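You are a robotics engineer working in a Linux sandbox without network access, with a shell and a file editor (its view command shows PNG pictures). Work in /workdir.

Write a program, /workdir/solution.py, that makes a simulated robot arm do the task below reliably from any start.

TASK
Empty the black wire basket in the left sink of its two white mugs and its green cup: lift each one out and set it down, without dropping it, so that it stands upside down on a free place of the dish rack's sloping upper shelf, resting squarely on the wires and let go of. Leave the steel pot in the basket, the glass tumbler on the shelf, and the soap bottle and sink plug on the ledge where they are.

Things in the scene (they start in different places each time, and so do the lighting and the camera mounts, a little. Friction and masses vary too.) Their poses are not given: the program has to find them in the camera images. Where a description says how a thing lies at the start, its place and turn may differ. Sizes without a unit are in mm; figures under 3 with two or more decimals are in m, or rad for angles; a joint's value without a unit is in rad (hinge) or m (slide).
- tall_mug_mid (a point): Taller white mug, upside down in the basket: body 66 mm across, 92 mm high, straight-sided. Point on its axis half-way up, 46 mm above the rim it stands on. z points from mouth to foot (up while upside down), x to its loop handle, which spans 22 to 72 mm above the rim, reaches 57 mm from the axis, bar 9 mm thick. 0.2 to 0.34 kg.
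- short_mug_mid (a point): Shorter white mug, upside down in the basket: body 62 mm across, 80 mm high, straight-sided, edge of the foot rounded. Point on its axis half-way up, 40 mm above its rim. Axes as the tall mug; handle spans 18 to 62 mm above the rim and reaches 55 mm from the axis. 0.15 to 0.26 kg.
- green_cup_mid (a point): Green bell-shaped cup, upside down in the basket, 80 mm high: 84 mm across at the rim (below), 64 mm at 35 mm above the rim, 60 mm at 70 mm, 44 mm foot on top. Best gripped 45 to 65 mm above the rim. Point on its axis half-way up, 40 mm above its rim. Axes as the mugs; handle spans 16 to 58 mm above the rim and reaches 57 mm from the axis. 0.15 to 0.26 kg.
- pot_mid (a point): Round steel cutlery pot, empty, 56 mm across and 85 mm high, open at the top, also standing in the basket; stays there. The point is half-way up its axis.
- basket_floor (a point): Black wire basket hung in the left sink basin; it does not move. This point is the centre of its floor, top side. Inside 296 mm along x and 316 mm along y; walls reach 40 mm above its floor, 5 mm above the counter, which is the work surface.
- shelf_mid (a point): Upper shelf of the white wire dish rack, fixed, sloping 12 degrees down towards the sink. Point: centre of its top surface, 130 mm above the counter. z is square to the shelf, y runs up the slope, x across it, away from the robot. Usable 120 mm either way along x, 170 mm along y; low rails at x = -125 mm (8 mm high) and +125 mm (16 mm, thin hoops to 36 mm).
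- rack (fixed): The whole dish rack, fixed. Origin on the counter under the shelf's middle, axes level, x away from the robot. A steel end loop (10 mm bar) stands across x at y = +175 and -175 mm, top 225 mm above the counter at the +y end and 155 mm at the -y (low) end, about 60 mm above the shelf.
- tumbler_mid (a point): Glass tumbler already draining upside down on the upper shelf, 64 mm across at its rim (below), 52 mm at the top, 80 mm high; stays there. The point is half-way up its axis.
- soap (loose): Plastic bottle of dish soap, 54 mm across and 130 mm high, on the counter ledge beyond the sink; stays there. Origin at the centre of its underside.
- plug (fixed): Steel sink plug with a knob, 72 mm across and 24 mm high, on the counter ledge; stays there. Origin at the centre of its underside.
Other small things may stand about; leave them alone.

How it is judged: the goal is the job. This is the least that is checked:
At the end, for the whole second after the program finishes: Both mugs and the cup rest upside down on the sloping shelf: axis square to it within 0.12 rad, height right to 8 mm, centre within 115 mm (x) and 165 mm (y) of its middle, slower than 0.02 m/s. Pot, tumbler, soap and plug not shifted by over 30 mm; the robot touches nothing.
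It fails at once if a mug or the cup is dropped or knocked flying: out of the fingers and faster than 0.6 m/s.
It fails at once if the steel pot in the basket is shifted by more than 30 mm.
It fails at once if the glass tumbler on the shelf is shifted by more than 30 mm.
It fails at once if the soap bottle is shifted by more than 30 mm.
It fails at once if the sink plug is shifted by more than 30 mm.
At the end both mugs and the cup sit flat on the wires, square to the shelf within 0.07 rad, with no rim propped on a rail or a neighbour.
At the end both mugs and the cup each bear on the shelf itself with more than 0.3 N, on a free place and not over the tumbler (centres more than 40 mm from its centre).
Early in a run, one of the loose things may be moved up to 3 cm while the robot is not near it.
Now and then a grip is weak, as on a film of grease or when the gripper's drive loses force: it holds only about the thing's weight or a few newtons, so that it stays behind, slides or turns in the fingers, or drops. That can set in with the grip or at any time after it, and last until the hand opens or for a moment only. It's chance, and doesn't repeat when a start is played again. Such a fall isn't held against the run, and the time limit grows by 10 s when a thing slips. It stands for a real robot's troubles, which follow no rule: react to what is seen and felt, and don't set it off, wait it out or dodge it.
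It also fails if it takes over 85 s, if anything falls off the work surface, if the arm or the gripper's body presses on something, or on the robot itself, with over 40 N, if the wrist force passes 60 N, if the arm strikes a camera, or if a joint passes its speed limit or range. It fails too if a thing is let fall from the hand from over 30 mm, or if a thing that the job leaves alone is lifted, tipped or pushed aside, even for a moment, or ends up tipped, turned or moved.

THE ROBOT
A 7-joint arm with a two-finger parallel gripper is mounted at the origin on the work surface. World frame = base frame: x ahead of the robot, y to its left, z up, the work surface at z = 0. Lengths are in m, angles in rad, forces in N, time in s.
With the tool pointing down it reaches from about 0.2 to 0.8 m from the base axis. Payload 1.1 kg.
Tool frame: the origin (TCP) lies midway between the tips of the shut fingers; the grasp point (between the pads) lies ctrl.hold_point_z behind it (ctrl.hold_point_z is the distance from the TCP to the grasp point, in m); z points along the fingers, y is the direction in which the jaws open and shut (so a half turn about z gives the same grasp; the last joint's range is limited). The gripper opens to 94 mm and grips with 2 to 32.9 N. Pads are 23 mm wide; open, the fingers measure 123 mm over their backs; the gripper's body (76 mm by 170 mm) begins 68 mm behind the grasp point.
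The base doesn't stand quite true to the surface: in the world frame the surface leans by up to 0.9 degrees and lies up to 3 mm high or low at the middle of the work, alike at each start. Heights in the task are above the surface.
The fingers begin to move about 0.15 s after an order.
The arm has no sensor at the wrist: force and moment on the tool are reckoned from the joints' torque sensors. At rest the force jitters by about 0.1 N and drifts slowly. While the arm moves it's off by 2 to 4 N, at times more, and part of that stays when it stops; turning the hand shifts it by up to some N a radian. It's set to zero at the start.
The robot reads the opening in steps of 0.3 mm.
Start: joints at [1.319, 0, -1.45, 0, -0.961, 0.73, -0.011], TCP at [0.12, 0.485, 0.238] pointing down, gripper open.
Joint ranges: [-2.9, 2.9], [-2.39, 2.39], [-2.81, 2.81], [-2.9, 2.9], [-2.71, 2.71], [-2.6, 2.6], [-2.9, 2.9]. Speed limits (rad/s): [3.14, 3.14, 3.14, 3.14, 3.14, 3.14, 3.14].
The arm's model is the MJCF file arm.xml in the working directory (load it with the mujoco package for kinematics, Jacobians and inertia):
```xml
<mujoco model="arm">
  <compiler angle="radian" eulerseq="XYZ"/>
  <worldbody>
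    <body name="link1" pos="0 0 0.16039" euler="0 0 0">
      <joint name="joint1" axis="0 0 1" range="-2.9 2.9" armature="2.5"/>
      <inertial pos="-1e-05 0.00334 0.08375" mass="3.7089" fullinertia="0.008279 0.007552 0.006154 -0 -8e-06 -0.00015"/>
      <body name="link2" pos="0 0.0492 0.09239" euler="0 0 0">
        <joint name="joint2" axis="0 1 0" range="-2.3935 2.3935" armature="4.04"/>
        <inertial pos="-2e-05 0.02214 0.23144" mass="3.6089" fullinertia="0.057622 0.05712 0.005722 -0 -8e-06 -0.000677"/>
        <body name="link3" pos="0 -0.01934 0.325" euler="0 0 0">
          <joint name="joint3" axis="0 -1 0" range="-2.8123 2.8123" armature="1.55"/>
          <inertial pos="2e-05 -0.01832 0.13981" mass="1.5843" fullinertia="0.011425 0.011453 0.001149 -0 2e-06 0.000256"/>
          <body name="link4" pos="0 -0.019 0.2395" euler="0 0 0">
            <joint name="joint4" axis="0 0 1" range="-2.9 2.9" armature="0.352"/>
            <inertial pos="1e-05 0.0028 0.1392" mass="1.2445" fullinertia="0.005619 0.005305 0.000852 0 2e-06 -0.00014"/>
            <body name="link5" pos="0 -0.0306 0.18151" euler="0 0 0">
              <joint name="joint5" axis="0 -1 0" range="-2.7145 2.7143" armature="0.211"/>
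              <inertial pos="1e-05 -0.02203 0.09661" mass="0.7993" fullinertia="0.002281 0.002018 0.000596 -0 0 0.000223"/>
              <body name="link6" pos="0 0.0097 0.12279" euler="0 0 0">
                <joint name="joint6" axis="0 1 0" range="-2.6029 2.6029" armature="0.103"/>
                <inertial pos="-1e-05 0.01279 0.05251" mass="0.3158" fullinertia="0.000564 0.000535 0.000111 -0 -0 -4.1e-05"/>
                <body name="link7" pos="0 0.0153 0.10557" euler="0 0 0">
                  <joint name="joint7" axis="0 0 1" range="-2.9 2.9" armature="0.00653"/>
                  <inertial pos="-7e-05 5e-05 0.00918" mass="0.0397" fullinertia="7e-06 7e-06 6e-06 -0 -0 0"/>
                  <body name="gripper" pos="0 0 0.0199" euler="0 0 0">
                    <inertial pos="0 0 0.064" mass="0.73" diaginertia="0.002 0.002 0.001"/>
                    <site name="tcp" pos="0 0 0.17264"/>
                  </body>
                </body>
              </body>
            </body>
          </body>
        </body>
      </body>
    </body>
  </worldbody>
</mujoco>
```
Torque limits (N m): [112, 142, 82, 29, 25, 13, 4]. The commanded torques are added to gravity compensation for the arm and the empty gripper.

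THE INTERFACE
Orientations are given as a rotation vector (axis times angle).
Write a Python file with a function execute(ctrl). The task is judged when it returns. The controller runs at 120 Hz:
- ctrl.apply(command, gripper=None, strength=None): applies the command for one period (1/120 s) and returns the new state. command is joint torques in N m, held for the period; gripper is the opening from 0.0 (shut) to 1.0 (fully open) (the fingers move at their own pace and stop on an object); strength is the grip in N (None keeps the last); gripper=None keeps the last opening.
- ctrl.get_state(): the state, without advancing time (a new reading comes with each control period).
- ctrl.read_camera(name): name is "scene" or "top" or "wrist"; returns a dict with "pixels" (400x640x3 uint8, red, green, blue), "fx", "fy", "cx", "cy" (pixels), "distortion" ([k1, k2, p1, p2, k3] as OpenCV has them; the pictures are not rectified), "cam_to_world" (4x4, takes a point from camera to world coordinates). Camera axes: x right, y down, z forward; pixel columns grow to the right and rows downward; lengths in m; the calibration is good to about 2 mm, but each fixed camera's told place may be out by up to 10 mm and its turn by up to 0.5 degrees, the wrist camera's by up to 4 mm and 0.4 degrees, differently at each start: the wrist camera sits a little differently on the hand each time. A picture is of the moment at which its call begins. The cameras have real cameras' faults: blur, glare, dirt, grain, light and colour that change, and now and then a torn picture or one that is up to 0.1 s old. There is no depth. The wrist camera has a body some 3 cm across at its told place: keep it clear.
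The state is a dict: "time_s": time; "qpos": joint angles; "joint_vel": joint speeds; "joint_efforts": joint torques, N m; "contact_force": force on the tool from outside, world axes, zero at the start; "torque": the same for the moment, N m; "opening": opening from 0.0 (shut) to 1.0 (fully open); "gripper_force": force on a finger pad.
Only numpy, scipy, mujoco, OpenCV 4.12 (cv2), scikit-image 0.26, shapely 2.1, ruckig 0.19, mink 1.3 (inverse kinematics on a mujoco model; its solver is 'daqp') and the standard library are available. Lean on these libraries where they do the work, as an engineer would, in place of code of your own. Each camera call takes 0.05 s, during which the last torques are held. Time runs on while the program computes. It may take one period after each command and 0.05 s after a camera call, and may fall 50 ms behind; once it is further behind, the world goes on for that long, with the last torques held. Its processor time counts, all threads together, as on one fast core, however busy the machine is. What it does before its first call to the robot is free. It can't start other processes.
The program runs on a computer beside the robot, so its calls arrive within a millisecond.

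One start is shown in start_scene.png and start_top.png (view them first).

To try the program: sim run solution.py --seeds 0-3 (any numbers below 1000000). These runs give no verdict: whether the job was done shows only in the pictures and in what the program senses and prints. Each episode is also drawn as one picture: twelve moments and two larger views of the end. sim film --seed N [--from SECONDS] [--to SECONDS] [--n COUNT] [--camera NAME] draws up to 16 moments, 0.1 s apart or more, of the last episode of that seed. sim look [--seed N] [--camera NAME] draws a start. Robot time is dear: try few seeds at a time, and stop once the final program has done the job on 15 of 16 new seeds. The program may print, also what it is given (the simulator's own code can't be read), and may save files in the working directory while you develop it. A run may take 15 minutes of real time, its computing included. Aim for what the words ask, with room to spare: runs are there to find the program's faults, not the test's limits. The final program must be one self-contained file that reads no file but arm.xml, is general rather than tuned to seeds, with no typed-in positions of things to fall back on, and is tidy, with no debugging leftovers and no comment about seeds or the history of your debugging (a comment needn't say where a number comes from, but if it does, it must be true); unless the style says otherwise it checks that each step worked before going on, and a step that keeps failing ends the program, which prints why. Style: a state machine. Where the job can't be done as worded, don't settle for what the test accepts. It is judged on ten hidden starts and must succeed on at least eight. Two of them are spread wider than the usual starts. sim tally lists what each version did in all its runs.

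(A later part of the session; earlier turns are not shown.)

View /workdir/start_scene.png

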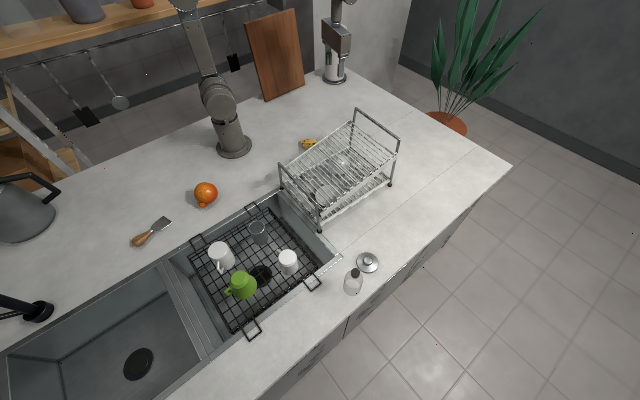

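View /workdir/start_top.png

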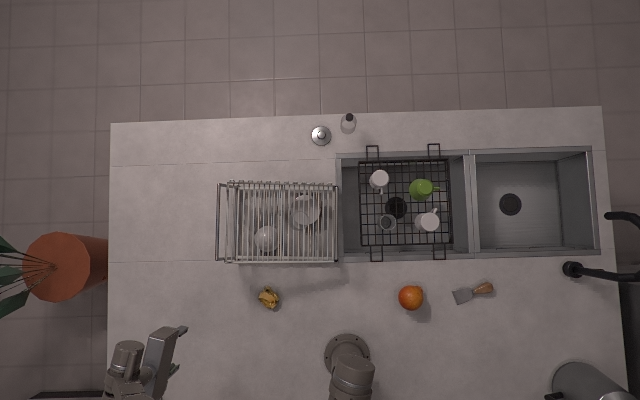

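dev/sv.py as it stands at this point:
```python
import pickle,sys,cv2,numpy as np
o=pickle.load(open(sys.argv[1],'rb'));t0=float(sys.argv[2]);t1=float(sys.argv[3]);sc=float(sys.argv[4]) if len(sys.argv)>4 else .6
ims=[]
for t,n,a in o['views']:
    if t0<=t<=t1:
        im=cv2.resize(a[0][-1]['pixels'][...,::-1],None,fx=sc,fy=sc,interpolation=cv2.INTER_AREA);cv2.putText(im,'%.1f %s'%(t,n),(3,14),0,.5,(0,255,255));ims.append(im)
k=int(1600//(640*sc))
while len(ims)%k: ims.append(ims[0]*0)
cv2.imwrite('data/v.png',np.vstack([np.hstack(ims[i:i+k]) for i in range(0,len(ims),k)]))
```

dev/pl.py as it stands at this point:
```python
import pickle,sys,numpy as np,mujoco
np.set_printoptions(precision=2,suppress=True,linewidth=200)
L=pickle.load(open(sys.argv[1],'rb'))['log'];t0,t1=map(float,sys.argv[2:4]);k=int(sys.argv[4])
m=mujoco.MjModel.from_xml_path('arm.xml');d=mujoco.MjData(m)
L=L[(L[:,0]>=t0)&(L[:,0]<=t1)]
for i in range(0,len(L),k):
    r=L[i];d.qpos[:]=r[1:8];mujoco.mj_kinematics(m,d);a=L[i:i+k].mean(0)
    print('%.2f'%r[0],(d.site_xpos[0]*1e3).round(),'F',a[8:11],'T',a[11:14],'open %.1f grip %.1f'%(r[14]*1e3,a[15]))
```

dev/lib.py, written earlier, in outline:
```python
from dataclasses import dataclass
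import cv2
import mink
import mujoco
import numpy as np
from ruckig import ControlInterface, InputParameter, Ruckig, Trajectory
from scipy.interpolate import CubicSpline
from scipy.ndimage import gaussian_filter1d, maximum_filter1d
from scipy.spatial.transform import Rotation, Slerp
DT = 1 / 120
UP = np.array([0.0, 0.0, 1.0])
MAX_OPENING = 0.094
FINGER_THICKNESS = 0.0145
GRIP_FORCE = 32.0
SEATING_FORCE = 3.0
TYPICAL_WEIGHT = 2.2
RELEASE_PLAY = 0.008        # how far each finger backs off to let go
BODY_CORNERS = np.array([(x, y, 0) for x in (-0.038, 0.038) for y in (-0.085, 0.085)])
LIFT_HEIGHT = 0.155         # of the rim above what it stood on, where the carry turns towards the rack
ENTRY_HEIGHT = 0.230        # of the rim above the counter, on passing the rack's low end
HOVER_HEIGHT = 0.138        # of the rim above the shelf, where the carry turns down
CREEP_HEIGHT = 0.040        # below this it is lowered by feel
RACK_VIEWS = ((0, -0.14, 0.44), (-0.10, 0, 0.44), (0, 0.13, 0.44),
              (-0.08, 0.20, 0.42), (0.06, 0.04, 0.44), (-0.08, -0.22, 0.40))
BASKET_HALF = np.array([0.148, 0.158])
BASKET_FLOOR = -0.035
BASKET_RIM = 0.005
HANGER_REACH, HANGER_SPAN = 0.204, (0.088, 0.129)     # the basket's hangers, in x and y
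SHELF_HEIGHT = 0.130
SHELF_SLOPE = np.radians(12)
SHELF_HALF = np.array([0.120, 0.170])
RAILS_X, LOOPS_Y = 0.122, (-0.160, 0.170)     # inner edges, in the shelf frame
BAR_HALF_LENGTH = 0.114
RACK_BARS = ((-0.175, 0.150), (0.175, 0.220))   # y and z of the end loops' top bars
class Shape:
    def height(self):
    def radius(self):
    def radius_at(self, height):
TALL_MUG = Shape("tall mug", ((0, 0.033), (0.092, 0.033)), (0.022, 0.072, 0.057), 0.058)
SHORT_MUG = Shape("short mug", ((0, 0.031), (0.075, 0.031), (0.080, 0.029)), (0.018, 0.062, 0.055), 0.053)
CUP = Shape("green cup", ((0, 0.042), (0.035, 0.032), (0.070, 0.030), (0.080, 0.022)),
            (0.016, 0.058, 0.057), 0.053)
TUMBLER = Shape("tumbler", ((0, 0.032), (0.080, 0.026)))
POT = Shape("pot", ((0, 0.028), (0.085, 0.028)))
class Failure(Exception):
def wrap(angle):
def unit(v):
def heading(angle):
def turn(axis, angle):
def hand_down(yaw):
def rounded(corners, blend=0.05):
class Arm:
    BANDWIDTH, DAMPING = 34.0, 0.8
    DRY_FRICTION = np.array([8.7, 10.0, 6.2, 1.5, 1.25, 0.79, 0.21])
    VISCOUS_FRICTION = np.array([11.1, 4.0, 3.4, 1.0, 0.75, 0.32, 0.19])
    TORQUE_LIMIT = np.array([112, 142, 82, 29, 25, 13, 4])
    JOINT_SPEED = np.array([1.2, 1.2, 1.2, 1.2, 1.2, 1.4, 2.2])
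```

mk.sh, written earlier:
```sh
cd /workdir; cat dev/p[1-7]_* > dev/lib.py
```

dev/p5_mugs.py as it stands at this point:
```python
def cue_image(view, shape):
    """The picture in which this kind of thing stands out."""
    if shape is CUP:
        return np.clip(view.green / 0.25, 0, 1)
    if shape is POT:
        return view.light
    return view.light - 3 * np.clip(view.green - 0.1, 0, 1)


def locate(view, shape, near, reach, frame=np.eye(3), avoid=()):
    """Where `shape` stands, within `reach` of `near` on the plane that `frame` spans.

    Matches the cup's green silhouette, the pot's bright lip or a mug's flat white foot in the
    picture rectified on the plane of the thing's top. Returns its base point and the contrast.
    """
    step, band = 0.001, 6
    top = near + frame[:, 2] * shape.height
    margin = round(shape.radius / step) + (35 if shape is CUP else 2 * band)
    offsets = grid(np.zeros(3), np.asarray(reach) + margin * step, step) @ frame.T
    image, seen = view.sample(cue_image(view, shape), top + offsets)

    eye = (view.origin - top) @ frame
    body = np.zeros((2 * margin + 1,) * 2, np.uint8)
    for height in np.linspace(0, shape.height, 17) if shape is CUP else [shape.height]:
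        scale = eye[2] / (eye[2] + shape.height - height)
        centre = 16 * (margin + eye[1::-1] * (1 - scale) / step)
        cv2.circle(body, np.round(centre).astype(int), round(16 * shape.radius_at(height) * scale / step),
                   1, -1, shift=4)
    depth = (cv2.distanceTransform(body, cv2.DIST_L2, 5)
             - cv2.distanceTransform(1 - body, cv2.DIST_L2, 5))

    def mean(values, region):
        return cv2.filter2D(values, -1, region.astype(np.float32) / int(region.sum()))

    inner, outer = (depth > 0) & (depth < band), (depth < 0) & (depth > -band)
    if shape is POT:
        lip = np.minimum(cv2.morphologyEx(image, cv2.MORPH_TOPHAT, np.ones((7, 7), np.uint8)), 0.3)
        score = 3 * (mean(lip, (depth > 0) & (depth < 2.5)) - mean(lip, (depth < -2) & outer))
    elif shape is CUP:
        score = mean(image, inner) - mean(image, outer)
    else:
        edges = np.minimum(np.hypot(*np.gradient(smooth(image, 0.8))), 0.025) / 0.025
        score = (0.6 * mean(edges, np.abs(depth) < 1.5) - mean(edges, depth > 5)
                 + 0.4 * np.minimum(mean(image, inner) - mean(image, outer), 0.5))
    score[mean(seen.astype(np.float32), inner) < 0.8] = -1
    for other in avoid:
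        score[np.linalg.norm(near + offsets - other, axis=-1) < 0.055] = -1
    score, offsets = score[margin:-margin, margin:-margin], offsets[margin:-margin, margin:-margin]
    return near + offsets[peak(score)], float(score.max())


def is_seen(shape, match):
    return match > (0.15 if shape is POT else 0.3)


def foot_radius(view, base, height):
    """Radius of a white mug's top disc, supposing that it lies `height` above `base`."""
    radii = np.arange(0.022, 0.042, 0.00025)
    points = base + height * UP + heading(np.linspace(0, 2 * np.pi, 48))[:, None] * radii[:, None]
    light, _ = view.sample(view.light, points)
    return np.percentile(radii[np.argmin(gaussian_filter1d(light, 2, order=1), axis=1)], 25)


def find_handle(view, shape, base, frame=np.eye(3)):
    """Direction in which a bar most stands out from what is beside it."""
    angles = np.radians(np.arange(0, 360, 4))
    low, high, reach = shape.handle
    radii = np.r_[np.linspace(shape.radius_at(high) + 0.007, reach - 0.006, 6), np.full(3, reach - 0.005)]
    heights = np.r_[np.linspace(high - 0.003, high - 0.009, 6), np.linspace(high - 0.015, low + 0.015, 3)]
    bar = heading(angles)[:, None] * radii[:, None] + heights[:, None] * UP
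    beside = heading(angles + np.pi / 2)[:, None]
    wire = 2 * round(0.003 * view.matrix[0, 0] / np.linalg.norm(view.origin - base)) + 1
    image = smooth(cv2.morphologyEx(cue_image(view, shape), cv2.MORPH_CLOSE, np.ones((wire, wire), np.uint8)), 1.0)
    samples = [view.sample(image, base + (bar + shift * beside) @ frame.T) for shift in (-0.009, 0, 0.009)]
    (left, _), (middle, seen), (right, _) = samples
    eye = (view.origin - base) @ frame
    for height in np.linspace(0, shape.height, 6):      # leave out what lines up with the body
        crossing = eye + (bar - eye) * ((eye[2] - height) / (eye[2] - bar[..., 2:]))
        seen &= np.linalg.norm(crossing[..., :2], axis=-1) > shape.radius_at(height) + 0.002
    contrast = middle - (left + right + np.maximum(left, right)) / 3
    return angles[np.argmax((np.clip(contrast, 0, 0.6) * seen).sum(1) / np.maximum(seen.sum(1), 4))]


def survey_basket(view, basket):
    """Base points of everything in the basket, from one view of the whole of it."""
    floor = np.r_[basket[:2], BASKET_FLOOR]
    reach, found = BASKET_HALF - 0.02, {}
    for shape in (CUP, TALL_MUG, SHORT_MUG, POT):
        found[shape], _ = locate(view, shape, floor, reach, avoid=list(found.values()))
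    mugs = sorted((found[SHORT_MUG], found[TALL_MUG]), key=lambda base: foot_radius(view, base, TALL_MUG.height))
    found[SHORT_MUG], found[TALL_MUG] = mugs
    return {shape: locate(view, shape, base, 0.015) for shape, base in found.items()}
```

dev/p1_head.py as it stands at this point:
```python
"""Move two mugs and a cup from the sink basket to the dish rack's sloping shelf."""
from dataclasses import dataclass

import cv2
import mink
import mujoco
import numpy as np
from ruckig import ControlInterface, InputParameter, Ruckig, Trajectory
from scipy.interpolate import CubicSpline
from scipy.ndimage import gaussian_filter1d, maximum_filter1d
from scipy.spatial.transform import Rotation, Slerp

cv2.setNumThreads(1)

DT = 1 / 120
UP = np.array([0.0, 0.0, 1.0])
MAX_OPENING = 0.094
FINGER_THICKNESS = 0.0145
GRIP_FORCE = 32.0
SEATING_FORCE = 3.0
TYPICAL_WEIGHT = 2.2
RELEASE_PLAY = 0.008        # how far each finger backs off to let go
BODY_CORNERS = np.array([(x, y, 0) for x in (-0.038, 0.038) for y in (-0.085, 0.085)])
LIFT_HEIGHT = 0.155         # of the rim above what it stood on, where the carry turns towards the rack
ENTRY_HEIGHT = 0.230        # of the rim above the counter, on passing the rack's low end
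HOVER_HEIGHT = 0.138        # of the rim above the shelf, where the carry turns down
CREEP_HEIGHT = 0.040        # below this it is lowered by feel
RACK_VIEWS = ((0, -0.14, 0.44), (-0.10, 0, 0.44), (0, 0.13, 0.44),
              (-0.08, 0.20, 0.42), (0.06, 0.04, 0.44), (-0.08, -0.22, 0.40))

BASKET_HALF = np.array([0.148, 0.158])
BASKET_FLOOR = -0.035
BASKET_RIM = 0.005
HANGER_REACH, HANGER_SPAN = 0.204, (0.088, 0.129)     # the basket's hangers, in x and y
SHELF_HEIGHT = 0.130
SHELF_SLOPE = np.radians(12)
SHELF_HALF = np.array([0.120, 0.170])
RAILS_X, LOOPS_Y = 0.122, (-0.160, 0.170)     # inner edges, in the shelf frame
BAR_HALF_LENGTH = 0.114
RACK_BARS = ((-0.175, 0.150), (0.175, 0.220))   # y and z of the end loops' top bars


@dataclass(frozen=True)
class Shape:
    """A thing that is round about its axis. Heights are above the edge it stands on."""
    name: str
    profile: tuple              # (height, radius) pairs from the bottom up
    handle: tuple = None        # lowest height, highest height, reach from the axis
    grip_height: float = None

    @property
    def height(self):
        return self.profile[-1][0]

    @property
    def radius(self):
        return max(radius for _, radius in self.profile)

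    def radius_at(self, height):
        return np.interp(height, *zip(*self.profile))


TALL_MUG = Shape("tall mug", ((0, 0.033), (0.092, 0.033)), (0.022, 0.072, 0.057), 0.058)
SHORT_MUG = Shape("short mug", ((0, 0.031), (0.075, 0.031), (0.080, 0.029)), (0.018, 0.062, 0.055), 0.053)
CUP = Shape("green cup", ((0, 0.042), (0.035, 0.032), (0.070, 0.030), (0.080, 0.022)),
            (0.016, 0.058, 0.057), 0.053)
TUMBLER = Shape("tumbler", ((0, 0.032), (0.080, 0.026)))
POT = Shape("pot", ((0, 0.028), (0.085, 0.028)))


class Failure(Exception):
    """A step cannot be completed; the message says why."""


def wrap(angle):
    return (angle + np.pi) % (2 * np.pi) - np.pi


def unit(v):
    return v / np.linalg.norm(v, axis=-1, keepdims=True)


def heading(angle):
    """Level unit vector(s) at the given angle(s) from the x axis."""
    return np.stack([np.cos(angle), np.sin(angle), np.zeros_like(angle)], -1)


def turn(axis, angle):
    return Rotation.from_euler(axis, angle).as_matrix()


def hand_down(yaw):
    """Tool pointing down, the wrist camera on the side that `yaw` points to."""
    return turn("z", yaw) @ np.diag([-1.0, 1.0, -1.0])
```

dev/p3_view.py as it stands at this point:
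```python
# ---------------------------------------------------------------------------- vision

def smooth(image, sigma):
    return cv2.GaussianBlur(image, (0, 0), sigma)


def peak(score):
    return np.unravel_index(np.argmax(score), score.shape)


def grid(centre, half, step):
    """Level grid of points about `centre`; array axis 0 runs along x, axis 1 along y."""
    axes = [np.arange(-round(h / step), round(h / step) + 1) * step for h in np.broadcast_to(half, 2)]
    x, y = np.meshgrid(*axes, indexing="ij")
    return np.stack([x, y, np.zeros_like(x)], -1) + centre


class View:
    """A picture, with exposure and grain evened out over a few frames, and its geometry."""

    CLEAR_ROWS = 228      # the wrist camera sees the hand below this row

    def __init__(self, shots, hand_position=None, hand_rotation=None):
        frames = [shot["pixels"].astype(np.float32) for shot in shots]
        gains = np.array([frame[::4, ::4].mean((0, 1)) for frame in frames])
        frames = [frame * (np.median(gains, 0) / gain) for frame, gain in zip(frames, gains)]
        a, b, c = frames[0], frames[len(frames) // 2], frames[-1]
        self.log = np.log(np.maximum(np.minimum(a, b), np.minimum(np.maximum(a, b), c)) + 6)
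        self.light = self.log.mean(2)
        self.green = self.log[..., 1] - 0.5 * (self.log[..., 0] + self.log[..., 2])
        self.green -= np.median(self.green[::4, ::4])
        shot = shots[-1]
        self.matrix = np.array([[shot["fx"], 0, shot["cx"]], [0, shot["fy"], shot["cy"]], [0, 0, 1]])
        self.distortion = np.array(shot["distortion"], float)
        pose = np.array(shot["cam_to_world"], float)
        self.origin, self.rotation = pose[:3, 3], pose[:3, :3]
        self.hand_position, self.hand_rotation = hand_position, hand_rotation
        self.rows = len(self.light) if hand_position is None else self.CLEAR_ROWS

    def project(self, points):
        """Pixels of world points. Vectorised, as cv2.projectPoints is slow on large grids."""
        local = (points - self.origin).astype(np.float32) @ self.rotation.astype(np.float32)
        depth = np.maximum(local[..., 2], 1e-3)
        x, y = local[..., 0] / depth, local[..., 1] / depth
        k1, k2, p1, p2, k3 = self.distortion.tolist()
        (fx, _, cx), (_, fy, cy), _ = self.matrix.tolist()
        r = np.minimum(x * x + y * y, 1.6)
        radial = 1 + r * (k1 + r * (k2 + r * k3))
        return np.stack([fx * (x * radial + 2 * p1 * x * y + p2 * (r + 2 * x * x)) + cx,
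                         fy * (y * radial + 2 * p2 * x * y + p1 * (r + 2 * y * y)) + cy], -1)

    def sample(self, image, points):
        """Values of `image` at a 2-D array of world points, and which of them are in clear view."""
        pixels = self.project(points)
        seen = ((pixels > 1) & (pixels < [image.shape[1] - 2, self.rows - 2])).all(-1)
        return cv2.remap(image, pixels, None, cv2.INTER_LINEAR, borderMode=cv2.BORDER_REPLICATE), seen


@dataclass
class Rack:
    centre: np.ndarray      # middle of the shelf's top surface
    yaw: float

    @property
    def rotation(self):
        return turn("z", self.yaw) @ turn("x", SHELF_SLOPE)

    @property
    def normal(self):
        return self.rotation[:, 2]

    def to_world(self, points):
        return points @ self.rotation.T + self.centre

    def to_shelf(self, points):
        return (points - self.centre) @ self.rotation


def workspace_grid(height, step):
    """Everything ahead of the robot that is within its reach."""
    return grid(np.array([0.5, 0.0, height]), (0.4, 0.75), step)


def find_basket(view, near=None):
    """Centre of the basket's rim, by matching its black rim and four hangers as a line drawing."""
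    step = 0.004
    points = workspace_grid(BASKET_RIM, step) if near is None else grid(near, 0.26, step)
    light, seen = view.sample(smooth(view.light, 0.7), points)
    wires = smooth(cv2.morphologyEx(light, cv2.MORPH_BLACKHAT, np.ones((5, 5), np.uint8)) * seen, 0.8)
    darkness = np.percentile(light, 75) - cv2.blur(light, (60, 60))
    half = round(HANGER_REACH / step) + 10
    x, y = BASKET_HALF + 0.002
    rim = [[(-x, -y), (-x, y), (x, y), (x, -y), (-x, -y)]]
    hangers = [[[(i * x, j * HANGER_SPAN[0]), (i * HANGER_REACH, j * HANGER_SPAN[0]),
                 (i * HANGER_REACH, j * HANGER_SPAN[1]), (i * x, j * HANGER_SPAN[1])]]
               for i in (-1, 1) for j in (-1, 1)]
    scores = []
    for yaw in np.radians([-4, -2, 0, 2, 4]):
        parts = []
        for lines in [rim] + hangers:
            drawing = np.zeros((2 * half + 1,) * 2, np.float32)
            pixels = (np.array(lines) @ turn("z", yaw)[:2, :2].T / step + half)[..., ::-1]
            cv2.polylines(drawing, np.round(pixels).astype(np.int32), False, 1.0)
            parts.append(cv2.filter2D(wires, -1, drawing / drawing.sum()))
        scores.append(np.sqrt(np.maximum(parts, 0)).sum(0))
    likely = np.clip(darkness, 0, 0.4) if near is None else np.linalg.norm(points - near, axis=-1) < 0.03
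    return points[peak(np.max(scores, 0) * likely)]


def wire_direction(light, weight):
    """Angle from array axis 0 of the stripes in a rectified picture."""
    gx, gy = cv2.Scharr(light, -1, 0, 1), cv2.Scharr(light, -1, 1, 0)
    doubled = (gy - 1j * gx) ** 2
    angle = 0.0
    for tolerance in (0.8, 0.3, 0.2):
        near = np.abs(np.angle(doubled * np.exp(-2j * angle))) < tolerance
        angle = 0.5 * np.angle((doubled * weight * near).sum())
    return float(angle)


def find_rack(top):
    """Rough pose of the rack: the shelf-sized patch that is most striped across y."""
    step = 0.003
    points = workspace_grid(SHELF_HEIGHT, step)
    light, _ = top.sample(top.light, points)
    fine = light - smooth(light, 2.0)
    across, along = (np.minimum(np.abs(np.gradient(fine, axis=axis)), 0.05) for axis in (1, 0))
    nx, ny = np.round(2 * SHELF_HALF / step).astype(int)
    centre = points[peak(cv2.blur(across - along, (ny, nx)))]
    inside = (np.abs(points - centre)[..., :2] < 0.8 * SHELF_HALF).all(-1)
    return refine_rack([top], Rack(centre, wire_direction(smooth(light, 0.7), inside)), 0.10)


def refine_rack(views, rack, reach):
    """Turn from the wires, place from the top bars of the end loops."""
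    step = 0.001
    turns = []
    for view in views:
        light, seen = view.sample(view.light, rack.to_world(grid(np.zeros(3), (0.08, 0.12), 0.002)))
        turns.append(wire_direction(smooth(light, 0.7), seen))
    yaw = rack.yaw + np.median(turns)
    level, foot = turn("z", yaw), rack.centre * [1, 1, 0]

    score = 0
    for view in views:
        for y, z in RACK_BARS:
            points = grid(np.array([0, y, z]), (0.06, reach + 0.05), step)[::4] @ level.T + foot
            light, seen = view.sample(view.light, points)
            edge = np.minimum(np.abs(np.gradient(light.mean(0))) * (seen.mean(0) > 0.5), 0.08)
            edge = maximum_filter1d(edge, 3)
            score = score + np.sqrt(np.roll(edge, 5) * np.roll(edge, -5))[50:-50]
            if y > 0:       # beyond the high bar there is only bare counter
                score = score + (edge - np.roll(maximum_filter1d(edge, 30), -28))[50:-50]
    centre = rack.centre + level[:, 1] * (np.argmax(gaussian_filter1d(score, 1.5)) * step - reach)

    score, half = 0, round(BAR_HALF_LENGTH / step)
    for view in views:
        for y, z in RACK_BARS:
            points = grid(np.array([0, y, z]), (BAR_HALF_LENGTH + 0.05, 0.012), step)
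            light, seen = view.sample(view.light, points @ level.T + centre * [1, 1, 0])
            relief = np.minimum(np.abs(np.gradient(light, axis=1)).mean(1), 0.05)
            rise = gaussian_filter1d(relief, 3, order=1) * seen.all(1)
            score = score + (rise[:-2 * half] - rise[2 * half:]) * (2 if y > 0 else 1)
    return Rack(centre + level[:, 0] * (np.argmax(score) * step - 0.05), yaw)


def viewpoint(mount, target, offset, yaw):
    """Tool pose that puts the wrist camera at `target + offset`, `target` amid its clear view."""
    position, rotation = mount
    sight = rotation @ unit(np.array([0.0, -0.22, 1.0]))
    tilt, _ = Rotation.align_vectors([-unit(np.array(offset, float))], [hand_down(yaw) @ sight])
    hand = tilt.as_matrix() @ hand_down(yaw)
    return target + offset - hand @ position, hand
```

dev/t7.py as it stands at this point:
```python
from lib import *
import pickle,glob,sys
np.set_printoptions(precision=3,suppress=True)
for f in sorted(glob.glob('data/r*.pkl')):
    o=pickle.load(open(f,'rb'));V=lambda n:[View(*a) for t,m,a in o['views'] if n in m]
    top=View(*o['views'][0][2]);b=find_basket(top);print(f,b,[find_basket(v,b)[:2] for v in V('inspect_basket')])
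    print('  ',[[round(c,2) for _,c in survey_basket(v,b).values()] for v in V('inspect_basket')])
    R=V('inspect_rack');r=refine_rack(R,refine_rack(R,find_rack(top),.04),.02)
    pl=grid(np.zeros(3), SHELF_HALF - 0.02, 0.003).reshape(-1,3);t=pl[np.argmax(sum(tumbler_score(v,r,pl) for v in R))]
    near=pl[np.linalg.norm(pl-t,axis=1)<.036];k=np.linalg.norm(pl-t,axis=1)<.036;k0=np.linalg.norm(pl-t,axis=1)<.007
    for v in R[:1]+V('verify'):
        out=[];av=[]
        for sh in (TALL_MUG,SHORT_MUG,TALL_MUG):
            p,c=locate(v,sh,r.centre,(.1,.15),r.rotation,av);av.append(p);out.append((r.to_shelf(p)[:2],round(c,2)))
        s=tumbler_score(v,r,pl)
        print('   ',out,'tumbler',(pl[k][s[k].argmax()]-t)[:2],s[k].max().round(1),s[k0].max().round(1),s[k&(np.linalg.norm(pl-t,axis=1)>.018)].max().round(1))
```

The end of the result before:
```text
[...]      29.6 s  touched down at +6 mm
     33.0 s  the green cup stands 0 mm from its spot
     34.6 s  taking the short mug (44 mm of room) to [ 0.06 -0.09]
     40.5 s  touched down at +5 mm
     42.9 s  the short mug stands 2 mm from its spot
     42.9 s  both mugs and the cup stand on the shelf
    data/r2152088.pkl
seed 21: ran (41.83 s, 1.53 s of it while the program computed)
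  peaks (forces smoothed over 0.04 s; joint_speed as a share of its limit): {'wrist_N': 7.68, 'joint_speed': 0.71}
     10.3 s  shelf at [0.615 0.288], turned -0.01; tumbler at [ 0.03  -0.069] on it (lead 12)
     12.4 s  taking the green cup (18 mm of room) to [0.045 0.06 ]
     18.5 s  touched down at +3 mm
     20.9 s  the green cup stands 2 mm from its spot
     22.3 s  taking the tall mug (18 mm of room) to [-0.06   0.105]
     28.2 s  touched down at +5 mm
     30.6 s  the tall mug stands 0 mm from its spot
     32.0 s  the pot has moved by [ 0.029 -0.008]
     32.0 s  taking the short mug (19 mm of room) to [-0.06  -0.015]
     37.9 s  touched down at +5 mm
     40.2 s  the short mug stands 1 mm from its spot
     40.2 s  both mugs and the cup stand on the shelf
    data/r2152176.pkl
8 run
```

```bash
cd /workdir; grep "near" data/o1.txt; python3 dev/sv.py data/r2151655.pkl 0 10 .6; cp data/v.png data/a.png; python3 dev/sv.py data/r2151559.pkl 0 10 .6; cp data/v.png data/b.png;  python3 dev/sv.py data/r2151323.pkl 31 45 .6; python3 -c "
import cv2,numpy as np
cv2.imwrite('data/v.png',np.vstack([cv2.imread('data/%s.png'%k) for k in 'abv']))"; python3 dev/pl.py data/r2151323.pkl 33.8 34.6 4
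```

View /workdir/data/v.png

```text
      0.5 s  basket near [ 0.536 -0.224], rack near [0.534 0.103]
      0.5 s  basket near [ 0.528 -0.184], rack near [0.566 0.251]
      0.5 s  basket near [ 0.512 -0.232], rack near [0.386 0.354]
      0.5 s  basket near [ 0.52  -0.248], rack near [0.456 0.285]
      0.5 s  basket near [ 0.516 -0.188], rack near [0.443 0.061]
      0.5 s  basket near [ 0.524 -0.16 ], rack near [0.434 0.313]
      0.5 s  basket near [ 0.508 -0.232], rack near [0.403 0.355]
      0.5 s  basket near [ 0.54 -0.2 ], rack near [0.63  0.299]
33.80 [ 586. -272.   72.] F [-0.9  -3.14  2.47] T [0.2  0.18 0.3 ] open 87.9 grip 0.0
33.83 [ 586. -273.   71.] F [-0.92 -3.07  2.82] T [0.21 0.17 0.31] open 87.9 grip 0.0
33.87 [ 586. -272.   70.] F [-0.77 -3.43  2.93] T [0.24 0.23 0.37] open 87.9 grip 0.0
33.90 [ 586. -272.   68.] F [-0.34 -3.32  1.52] T [0.3  0.13 0.37] open 87.9 grip 0.0
33.93 [ 586. -272.   65.] F [-0.01 -3.21  1.29] T [0.29 0.17 0.39] open 87.9 grip 0.0
33.97 [ 586. -272.   62.] F [-0.07 -2.67  1.89] T [0.19 0.26 0.35] open 87.9 grip 0.0
34.00 [ 586. -272.   58.] F [-0.49 -2.26  1.63] T [0.15 0.17 0.25] open 87.9 grip 0.0
34.03 [ 586. -272.   55.] F [-0.17 -2.52  2.21] T [0.13 0.28 0.3 ] open 87.9 grip 0.0
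34.07 [ 586. -273.   52.] F [ 0.31 -3.36  2.38] T [0.2  0.38 0.44] open 87.9 grip 0.0
34.10 [ 586. -273.   48.] F [-0.09 -3.78  2.51] T [0.26 0.32 0.45] open 87.9 grip 0.0
34.13 [ 586. -272.   45.] F [-0.86 -2.53  2.15] T [0.13 0.19 0.24] open 87.9 grip 0.0
34.17 [ 586. -272.   42.] F [-0.81 -1.4   2.39] T [-0.04  0.22  0.09] open 87.9 grip 0.0
34.20 [ 586. -272.   38.] F [-0.84 -1.47  3.28] T [-0.1   0.33  0.11] open 87.9 grip 0.0
34.23 [ 586. -272.   35.] F [-1.74 -1.39  4.05] T [-0.16  0.32  0.03] open 87.9 grip 0.0
34.27 [ 586. -272.   32.] F [-1.61 -2.21  3.91] T [-0.05  0.3   0.13] open 87.9 grip 0.0
34.30 [ 586. -272.   28.] F [-0.86 -1.78  2.64] T [-0.01  0.24  0.14] open 87.9 grip 0.0
34.33 [ 586. -272.   25.] F [-0.39 -1.44  2.14] T [0.01 0.23 0.14] open 87.9 grip 0.1
34.37 [ 586. -272.   22.] F [-0.14  2.78 19.65] T [1.88 0.13 0.29] open 87.9 grip 10.0
34.40 [ 587. -272.   21.] F [ 0.69  3.99 21.78] T [2.06 0.18 0.34] open 87.9 grip 10.4
34.43 [ 587. -272.   21.] F [ 0.47  2.97 20.7 ] T [1.83 0.27 0.35] open 87.9 grip 9.5
34.47 [ 587. -272.   21.] F [ 0.36  3.27 21.01] T [1.88 0.24 0.33] open 87.9 grip 9.8
34.50 [ 587. -272.   21.] F [ 0.34  3.28 21.01] T [1.87 0.23 0.33] open 87.9 grip 9.8
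34.53 [ 587. -272.   21.] F [ 0.18  3.18 20.95] T [1.87 0.23 0.33] open 87.9 grip 9.7
34.57 [ 587. -272.   21.] F [ 0.15  3.25 21.  ] T [1.88 0.22 0.32] open 87.9 grip 9.8
34.60 [ 587. -272.   21.] F [ 0.39  3.33 21.11] T [1.87 0.22 0.31] open 87.9 grip 9.8
```

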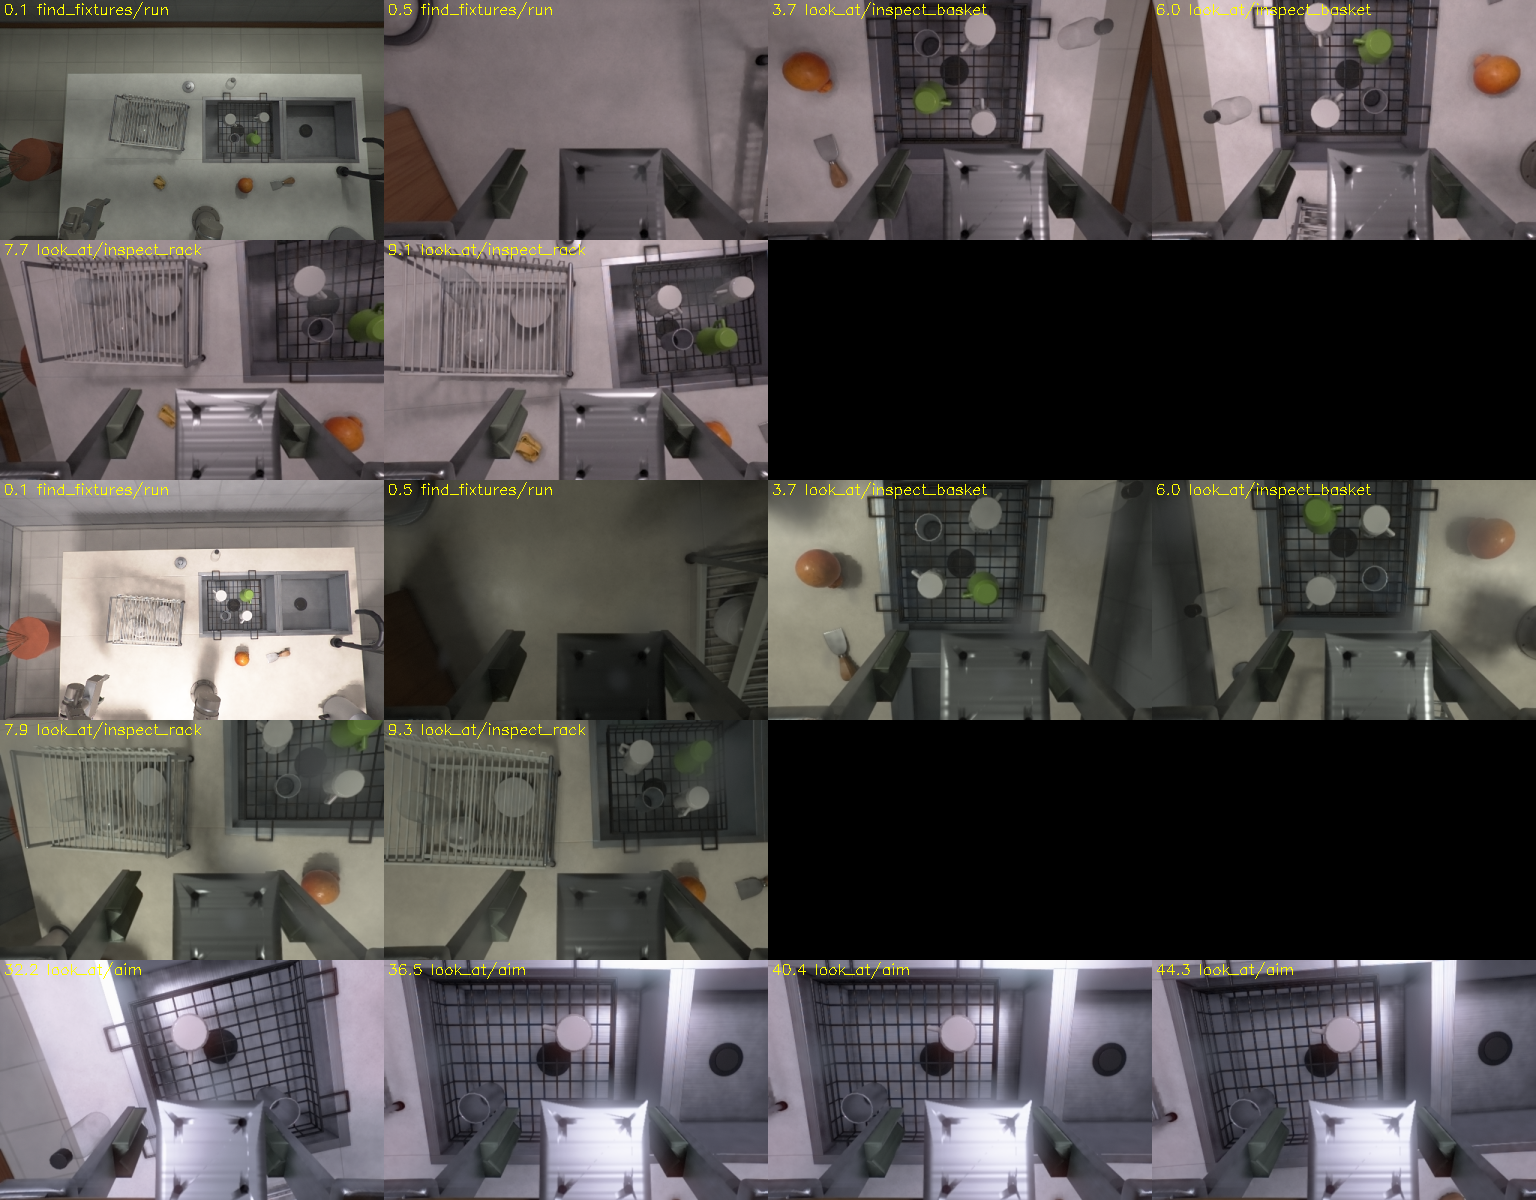

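```bash
cd /workdir; cat > dev/t8.py <<'E'
from lib import *
import pickle,glob
out=[]
for f in ['data/r2151655.pkl','data/r2151559.pkl']:
    o=pickle.load(open(f,'rb'));v=View(*o['views'][0][2])
    points = workspace_grid(SHELF_HEIGHT, .003)
    light, _ = v.sample(v.light, points)
    fine = light - smooth(light, 2.0)
    across, along = (np.minimum(np.abs(np.gradient(fine, axis=axis)), 0.05) for axis in (1, 0))
    out.append(np.hstack([np.exp(light),smooth(across-along,2)*4000+100,cv2.blur(across-along,(113,80))*8000+50]))
    print(points[peak(cv2.blur(across-along,(113,80)))])
a=np.clip(np.vstack(out),0,255).astype(np.uint8)
o=pickle.load(open('data/r2151323.pkl','rb'));row=[]
for t,n,x in o['views']:
    if 'inspect_basket' in n or ('aim' in n and t>30):
        v=View(*x);p,_=locate(v,SHORT_MUG,np.array([.586,-.272,-.035]),.02)
        im,_=v.sample(v.light,grid(p+UP*.06,.075,.0006));row.append(np.clip((im-np.median(im))*160+110,0,255).astype(np.uint8))
b=np.hstack(row);w=max(a.shape[1],b.shape[1]);cv2.imwrite('data/v.png',np.vstack([np.pad(x,((0,0),(0,w-x.shape[1]))) for x in (a,b)]))
E
python3 dev/t8.py
```

View /workdir/data/v.png

```text
[0.545 0.171 0.13 ]
[0.491 0.12  0.13 ]
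```

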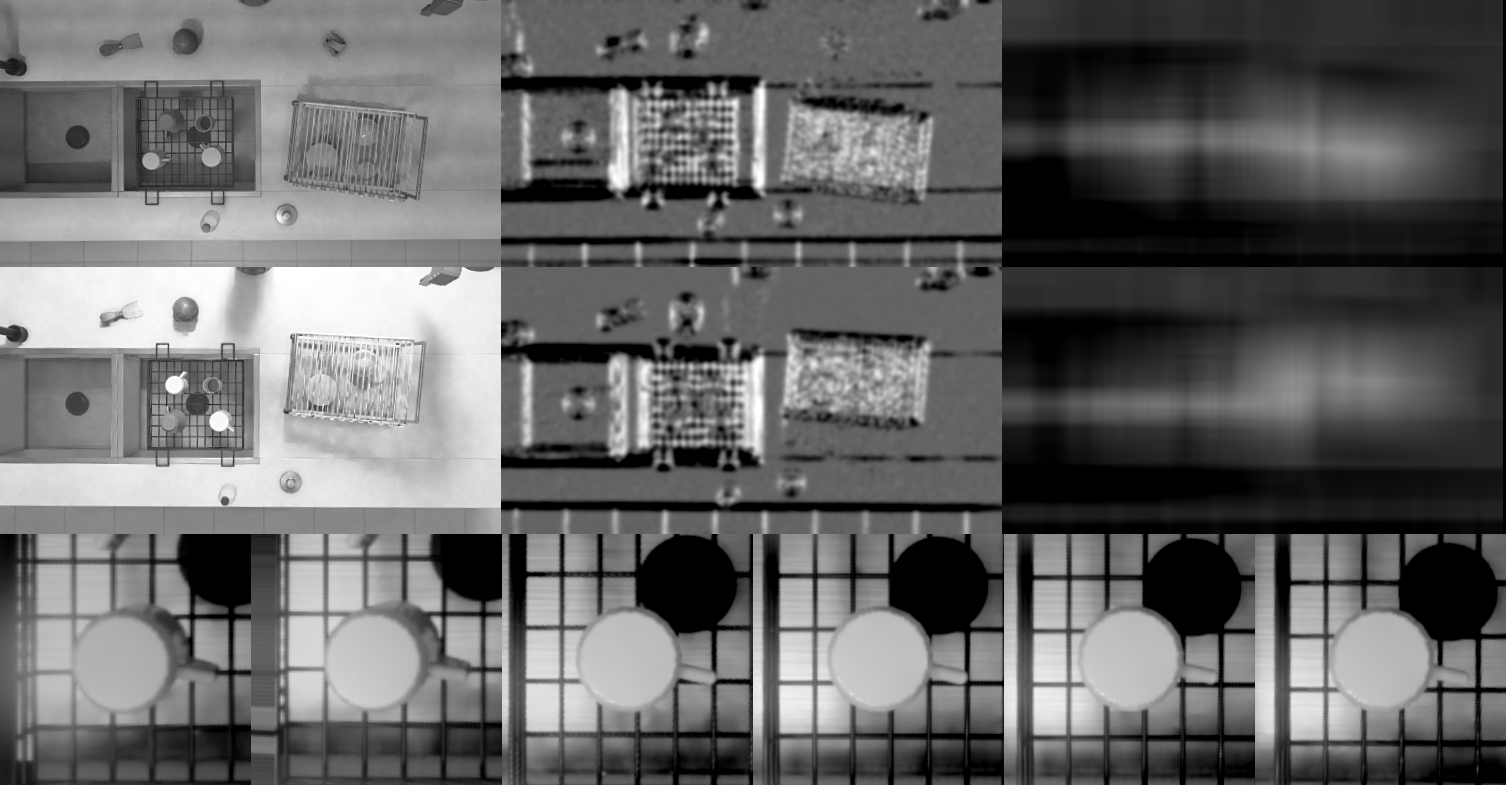

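```bash
cd /workdir; python3 - <<'E'
s=open('dev/p5_mugs.py').read()
a=s.index('def find_handle'); b=s.index('def survey_basket')
s=s[:a]+'''def handle_score(view, shape, base, frame=np.eye(3)):
    """For each of HANDLE_ANGLES, the evidence for a bar there that looks like the thing's foot."""
    low, high, reach = shape.handle
    radii = np.r_[np.linspace(shape.radius_at(high) + 0.005, reach - 0.006, 7), np.full(2, reach - 0.005)]
    heights = np.r_[np.linspace(high - 0.003, high - 0.009, 7), high - 0.015, (high + low) / 2]
    bar = heading(HANDLE_ANGLES)[:, None] * radii[:, None] + heights[:, None] * UP
    beside = heading(HANDLE_ANGLES + np.pi / 2)[:, None]
    wire = 2 * round(0.003 * view.matrix[0, 0] / np.linalg.norm(view.origin - base)) + 1
    raw = smooth(cue_image(view, shape), 0.7)
    closed = cv2.morphologyEx(raw, cv2.MORPH_CLOSE, np.ones((wire, wire), np.uint8))   # without the mesh
    foot, _ = view.sample(closed, base + grid(shape.height * UP, 0.01, 0.005) @ frame.T)

    def at(image, shift):
        return view.sample(image, base + (bar + shift * beside) @ frame.T)

    eye, seen = (view.origin - base) @ frame, at(raw, 0)[1]
    for height in np.linspace(0, shape.height, 6):      # leave out what lines up with the body
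        crossing = eye + (bar - eye) * ((eye[2] - height) / (eye[2] - bar[..., 2:]))
        seen &= np.linalg.norm(crossing[..., :2], axis=-1) > shape.radius_at(height) + 0.002
    left, middle, right = (-np.abs(at(closed, shift)[0] - np.median(foot)) for shift in (-0.008, 0, 0.008))
    likeness = np.clip(middle - (left + right + 2 * np.maximum(left, right)) / 4, 0, 0.3)
    inner_left, inner_right = at(closed, -0.002)[0], at(closed, 0.002)[0]
    edges = np.minimum(np.abs(at(closed, -0.007)[0] - inner_left), np.abs(at(closed, 0.007)[0] - inner_right))
    mesh = np.minimum(at(closed - raw, 0)[0], 0.3)
    evidence = likeness + np.minimum(edges, 0.15) - 0.5 * mesh
    return (evidence * seen).sum(1) / np.maximum(seen.sum(1), 5)


'''+s[b:]
open('dev/p5_mugs.py','w').write(s)
s=open('dev/p1_head.py').read()
s=s.replace("RACK_VIEWS =","HANDLE_ANGLES = np.radians(np.arange(0, 360, 4))\nRACK_VIEWS =")
open('dev/p1_head.py','w').write(s)
s=open('dev/p3_view.py').read()
a=s.index('def find_rack'); b=s.index('def refine_rack')
s=s[:a]+'''def find_rack(top, basket):
    """Rough pose of the rack: the shelf-sized patch that is striped across y in all its parts."""
    step = 0.003
    points = workspace_grid(SHELF_HEIGHT, step)
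    light, _ = top.sample(top.light, points)
    fine = light - smooth(light, 2.0)
    across, along = (np.minimum(np.abs(np.gradient(fine, axis=axis)), 0.03) for axis in (1, 0))
    stripes = (across - along) * (np.abs(points - basket)[..., :2] > BASKET_HALF).any(-1)
    nx, ny = np.round(2 * SHELF_HALF / step / (3, 9)).astype(int)
    part = np.sqrt(np.maximum(cv2.blur(stripes, (ny, nx)), 0))
    parts = [np.roll(part, (i * nx, j * ny), (0, 1)) for i in range(-1, 2) for j in range(-4, 5)]
    centre = points[peak(np.mean(parts, 0) - np.std(parts, 0))]
    inside = (np.abs(points - centre)[..., :2] < 0.8 * SHELF_HALF).all(-1)
    return refine_rack([top], Rack(centre, wire_direction(smooth(light, 0.7), inside)), 0.08)


'''+s[b:]
s=s.replace('''    centre = rack.centre + level[:, 1] * (np.argmax(gaussian_filter1d(score, 1.5)) * step - reach)
''','''    score = gaussian_filter1d(score, 1.5)
    centre = rack.centre + level[:, 1] * (np.argmax(score) * step - reach)
    match = score.max() / len(views)
''').replace('''    return Rack(centre + level[:, 0] * (np.argmax(score) * step - 0.05), yaw)''','''    return Rack(centre + level[:, 0] * (np.argmax(score) * step - 0.05), yaw, match, score.max() / len(views))''').replace('''    yaw: float

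    @property
    def rotation''','''    yaw: float
    match: float = 0.0      # how well the end loops' bars were seen
    match2: float = 0.0

    @property
    def rotation''')
open('dev/p3_view.py','w').write(s)
E
sh dev/mk.sh; cat > dev/t9.py <<'E'
from lib import *
import pickle,glob,sys
np.set_printoptions(precision=3,suppress=True)
tiles=[]
def mg(h): a=HANDLE_ANGLES[h.argmax()]; return '%.2f %.2f/%.2f'%(a,h.max(),h[abs(wrap(HANDLE_ANGLES-a))>.5].max())
for f in sorted(glob.glob('data/r*.pkl')):
    o=pickle.load(open(f,'rb'));V=lambda n:[View(*a) for t,m,a in o['views'] if n in m]
    top=View(*o['views'][0][2]);b=find_basket(top);r0=find_rack(top,b)
    R=V('inspect_rack')[:3];r=refine_rack(R,refine_rack(R,r0,.04),.02)
    bad=refine_rack(R,Rack(r.centre+[0,-.1,0],r.yaw),.04)
    print(f,r0.centre[:2],(r.centre-r0.centre)[:2],'%.3f %.3f | %.3f %.4f| bad %.3f %.4f'%(r0.match,r.yaw-r0.yaw,r.match,r.match2,bad.match,bad.match2))
    B=V('inspect_basket');S=[survey_basket(v,b) for v in B]
    for v in V('aim'):
        for sh in (TALL_MUG,SHORT_MUG):
            p,c=locate(v,sh,S[0][sh][0],.03)
            if c>.3 and np.linalg.norm(v.project(p[None]+UP*.08)[0]-[320,120])<25:
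                h0=sum(handle_score(w,sh,s[sh][0]) for w,s in zip(B,S))/2;h=handle_score(v,sh,p);print('     ',sh.name,mg(h0),' close',mg(h),' both',mg(h+h0/2))
                im,_=v.sample(v.light,grid(p+UP*.06,.07,.001));im=cv2.cvtColor(np.clip((im-np.median(im))*160+110,0,255).astype(np.uint8),8)
                a=HANDLE_ANGLES[(h+h0/2).argmax()];cv2.circle(im,(int(70+64*np.sin(a)),int(70+64*np.cos(a))),3,(0,0,255),-1);tiles.append(im)
while len(tiles)%10: tiles.append(tiles[0]*0)
cv2.imwrite('data/v.png',np.vstack([np.hstack(tiles[i:i+10]) for i in range(0,len(tiles),10)]))
E
python3 dev/t9.py
```

View /workdir/data/v.png

```text
data/r2146228.pkl [0.617 0.332] [0.005 0.001] 0.196 0.013 | 0.191 0.0168| bad 0.101 0.0078
      tall mug 4.82 0.45/0.17  close 4.89 0.45/0.18  both 4.82 0.66/0.17
      short mug 3.49 0.45/0.19  close 3.42 0.45/0.12  both 3.42 0.67/0.21
data/r2147370.pkl [0.482 0.297] [ 0.009 -0.004] 0.176 0.003 | 0.177 0.0173| bad 0.094 0.0047
      tall mug 3.28 0.28/0.26  close 6.14 0.28/0.11  both 6.14 0.41/0.16
      short mug 4.82 0.45/0.06  close 4.82 0.45/0.15  both 4.82 0.67/0.15
data/r2147413.pkl [0.461 0.301] [-0.003 -0.001] 0.228 0.001 | 0.173 0.0151| bad 0.093 0.0095
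      tall mug 4.19 0.45/0.14  close 4.12 0.45/0.15  both 4.12 0.67/0.13
      short mug 4.19 0.45/0.13  close 4.12 0.44/0.07  both 4.12 0.66/0.07
data/r2147415.pkl [0.45 0.23] [-0.003  0.006] 0.224 -0.015 | 0.179 0.0124| bad 0.106 0.0060
      tall mug 4.05 0.45/0.17  close 4.05 0.42/0.09  both 4.05 0.64/0.08
      short mug 6.00 0.45/0.32  close 6.00 0.45/0.18  both 6.00 0.67/0.24
data/r2147416.pkl [0.458 0.294] [-0.006 -0.005] 0.193 0.019 | 0.181 0.0140| bad 0.078 0.0091
      tall mug 3.84 0.35/0.13  close 3.84 0.43/0.10  both 3.84 0.61/0.11
      short mug 3.91 0.31/0.08  close 3.98 0.45/0.18  both 3.98 0.58/0.14
data/r2150312.pkl [0.589 0.272] [-0.002 -0.008] 0.188 0.038 | 0.200 0.0171| bad 0.083 0.0079
      tall mug 3.28 0.45/0.09  close 3.35 0.45/0.22  both 3.35 0.65/0.21
      short mug 5.79 0.45/0.32  close 5.86 0.44/0.18  both 5.86 0.66/0.34
data/r2150329.pkl [0.574 0.28 ] [-0.001 -0.003] 0.234 0.007 | 0.177 0.0129| bad 0.122 0.0065
      tall mug 5.59 0.30/0.21  close 2.79 0.45/0.30  both 2.79 0.50/0.28
      short mug 1.40 0.38/0.23  close 0.07 0.38/0.33  both 3.70 0.42/0.39
data/r2151176.pkl [0.479 0.093] [0.01  0.048] 0.125 -0.000 | 0.108 0.0059| bad 0.071 0.0047
      tall mug 0.70 0.45/0.12  close 0.70 0.45/0.15  both 0.70 0.67/0.18
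      short mug 5.38 0.35/0.14  close 5.45 0.42/0.06  both 5.45 0.55/0.07
data/r2151196.pkl [0.385 0.354] [0.007 0.008] 0.226 0.004 | 0.156 0.0131| bad 0.101 0.0050
      tall mug 3.21 0.41/0.27  close 3.14 0.38/0.16  both 3.21 0.56/0.20
      short mug 2.51 0.24/0.15  close 2.51 0.45/0.14  both 2.51 0.57/0.14
data/r2151323.pkl [0.566 0.251] [-0.001  0.001] 0.231 0.007 | 0.166 0.0115| bad 0.095 0.0088
      tall mug 0.28 0.26/0.21  close 3.07 0.24/0.19  both 0.28 0.20/0.20
      short mug 0.70 0.16/0.14  close 3.14 0.31/0.25  both 3.14 0.32/0.26
      short mug 0.70 0.16/0.14  close 5.65 0.29/0.27  both 5.65 0.32/0.29
      short mug 0.70 0.16/0.14  close 3.07 0.26/0.25  both 5.72 0.27/0.26
      short mug 0.70 0.16/0.14  close 5.79 0.25/0.22  both 5.79 0.27/0.25
data/r2151559.pkl [0.434 0.299] [-0.013  0.019] 0.181 -0.023 | 0.097 0.0045| bad 0.062 0.0043
data/r2151655.pkl [0.553 0.303] [0.003 0.004] 0.197 -0.029 | 0.079 0.0083| bad 0.072 0.0093
      short mug 1.54 0.45/0.13  close 1.61 0.45/0.13  both 1.61 0.67/0.14
      short mug 1.54 0.45/0.13  close 1.54 0.45/0.12  both 1.54 0.68/0.14
      tall mug 3.98 0.44/0.11  close 3.98 0.45/0.22  both 3.98 0.67/0.22
data/r2152088.pkl [0.403 0.355] [0.001 0.007] 0.220 -0.007 | 0.151 0.0124| bad 0.103 0.0044
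      tall mug 2.86 0.40/0.12  close 2.86 0.45/0.38  both 2.86 0.65/0.37
      short mug 5.52 0.45/0.22  close 5.59 0.45/0.19  both 5.59 0.67/0.20
data/r2152091.pkl [0.433 0.313] [-0.003 -0.004] 0.232 -0.014 | 0.170 0.0140| bad 0.108 0.0056
      tall mug 1.54 0.29/0.18  close 1.54 0.45/0.20  both 1.54 0.59/0.21
      short mug 1.75 0.19/0.11  close 0.35 0.15/0.14  both 0.35 0.18/0.16
      short mug 1.75 0.19/0.11  close 1.68 0.20/0.18  both 1.68 0.28/0.20
data/r2152176.pkl [0.63  0.299] [-0.014 -0.012] 0.208 -0.021 | 0.180 0.0106| bad 0.087 0.0081
      tall mug 3.07 0.30/0.13  close 3.07 0.40/0.21  both 3.07 0.55/0.23
      short mug 2.23 0.45/0.16  close 2.30 0.45/0.13  both 2.30 0.67/0.17
```

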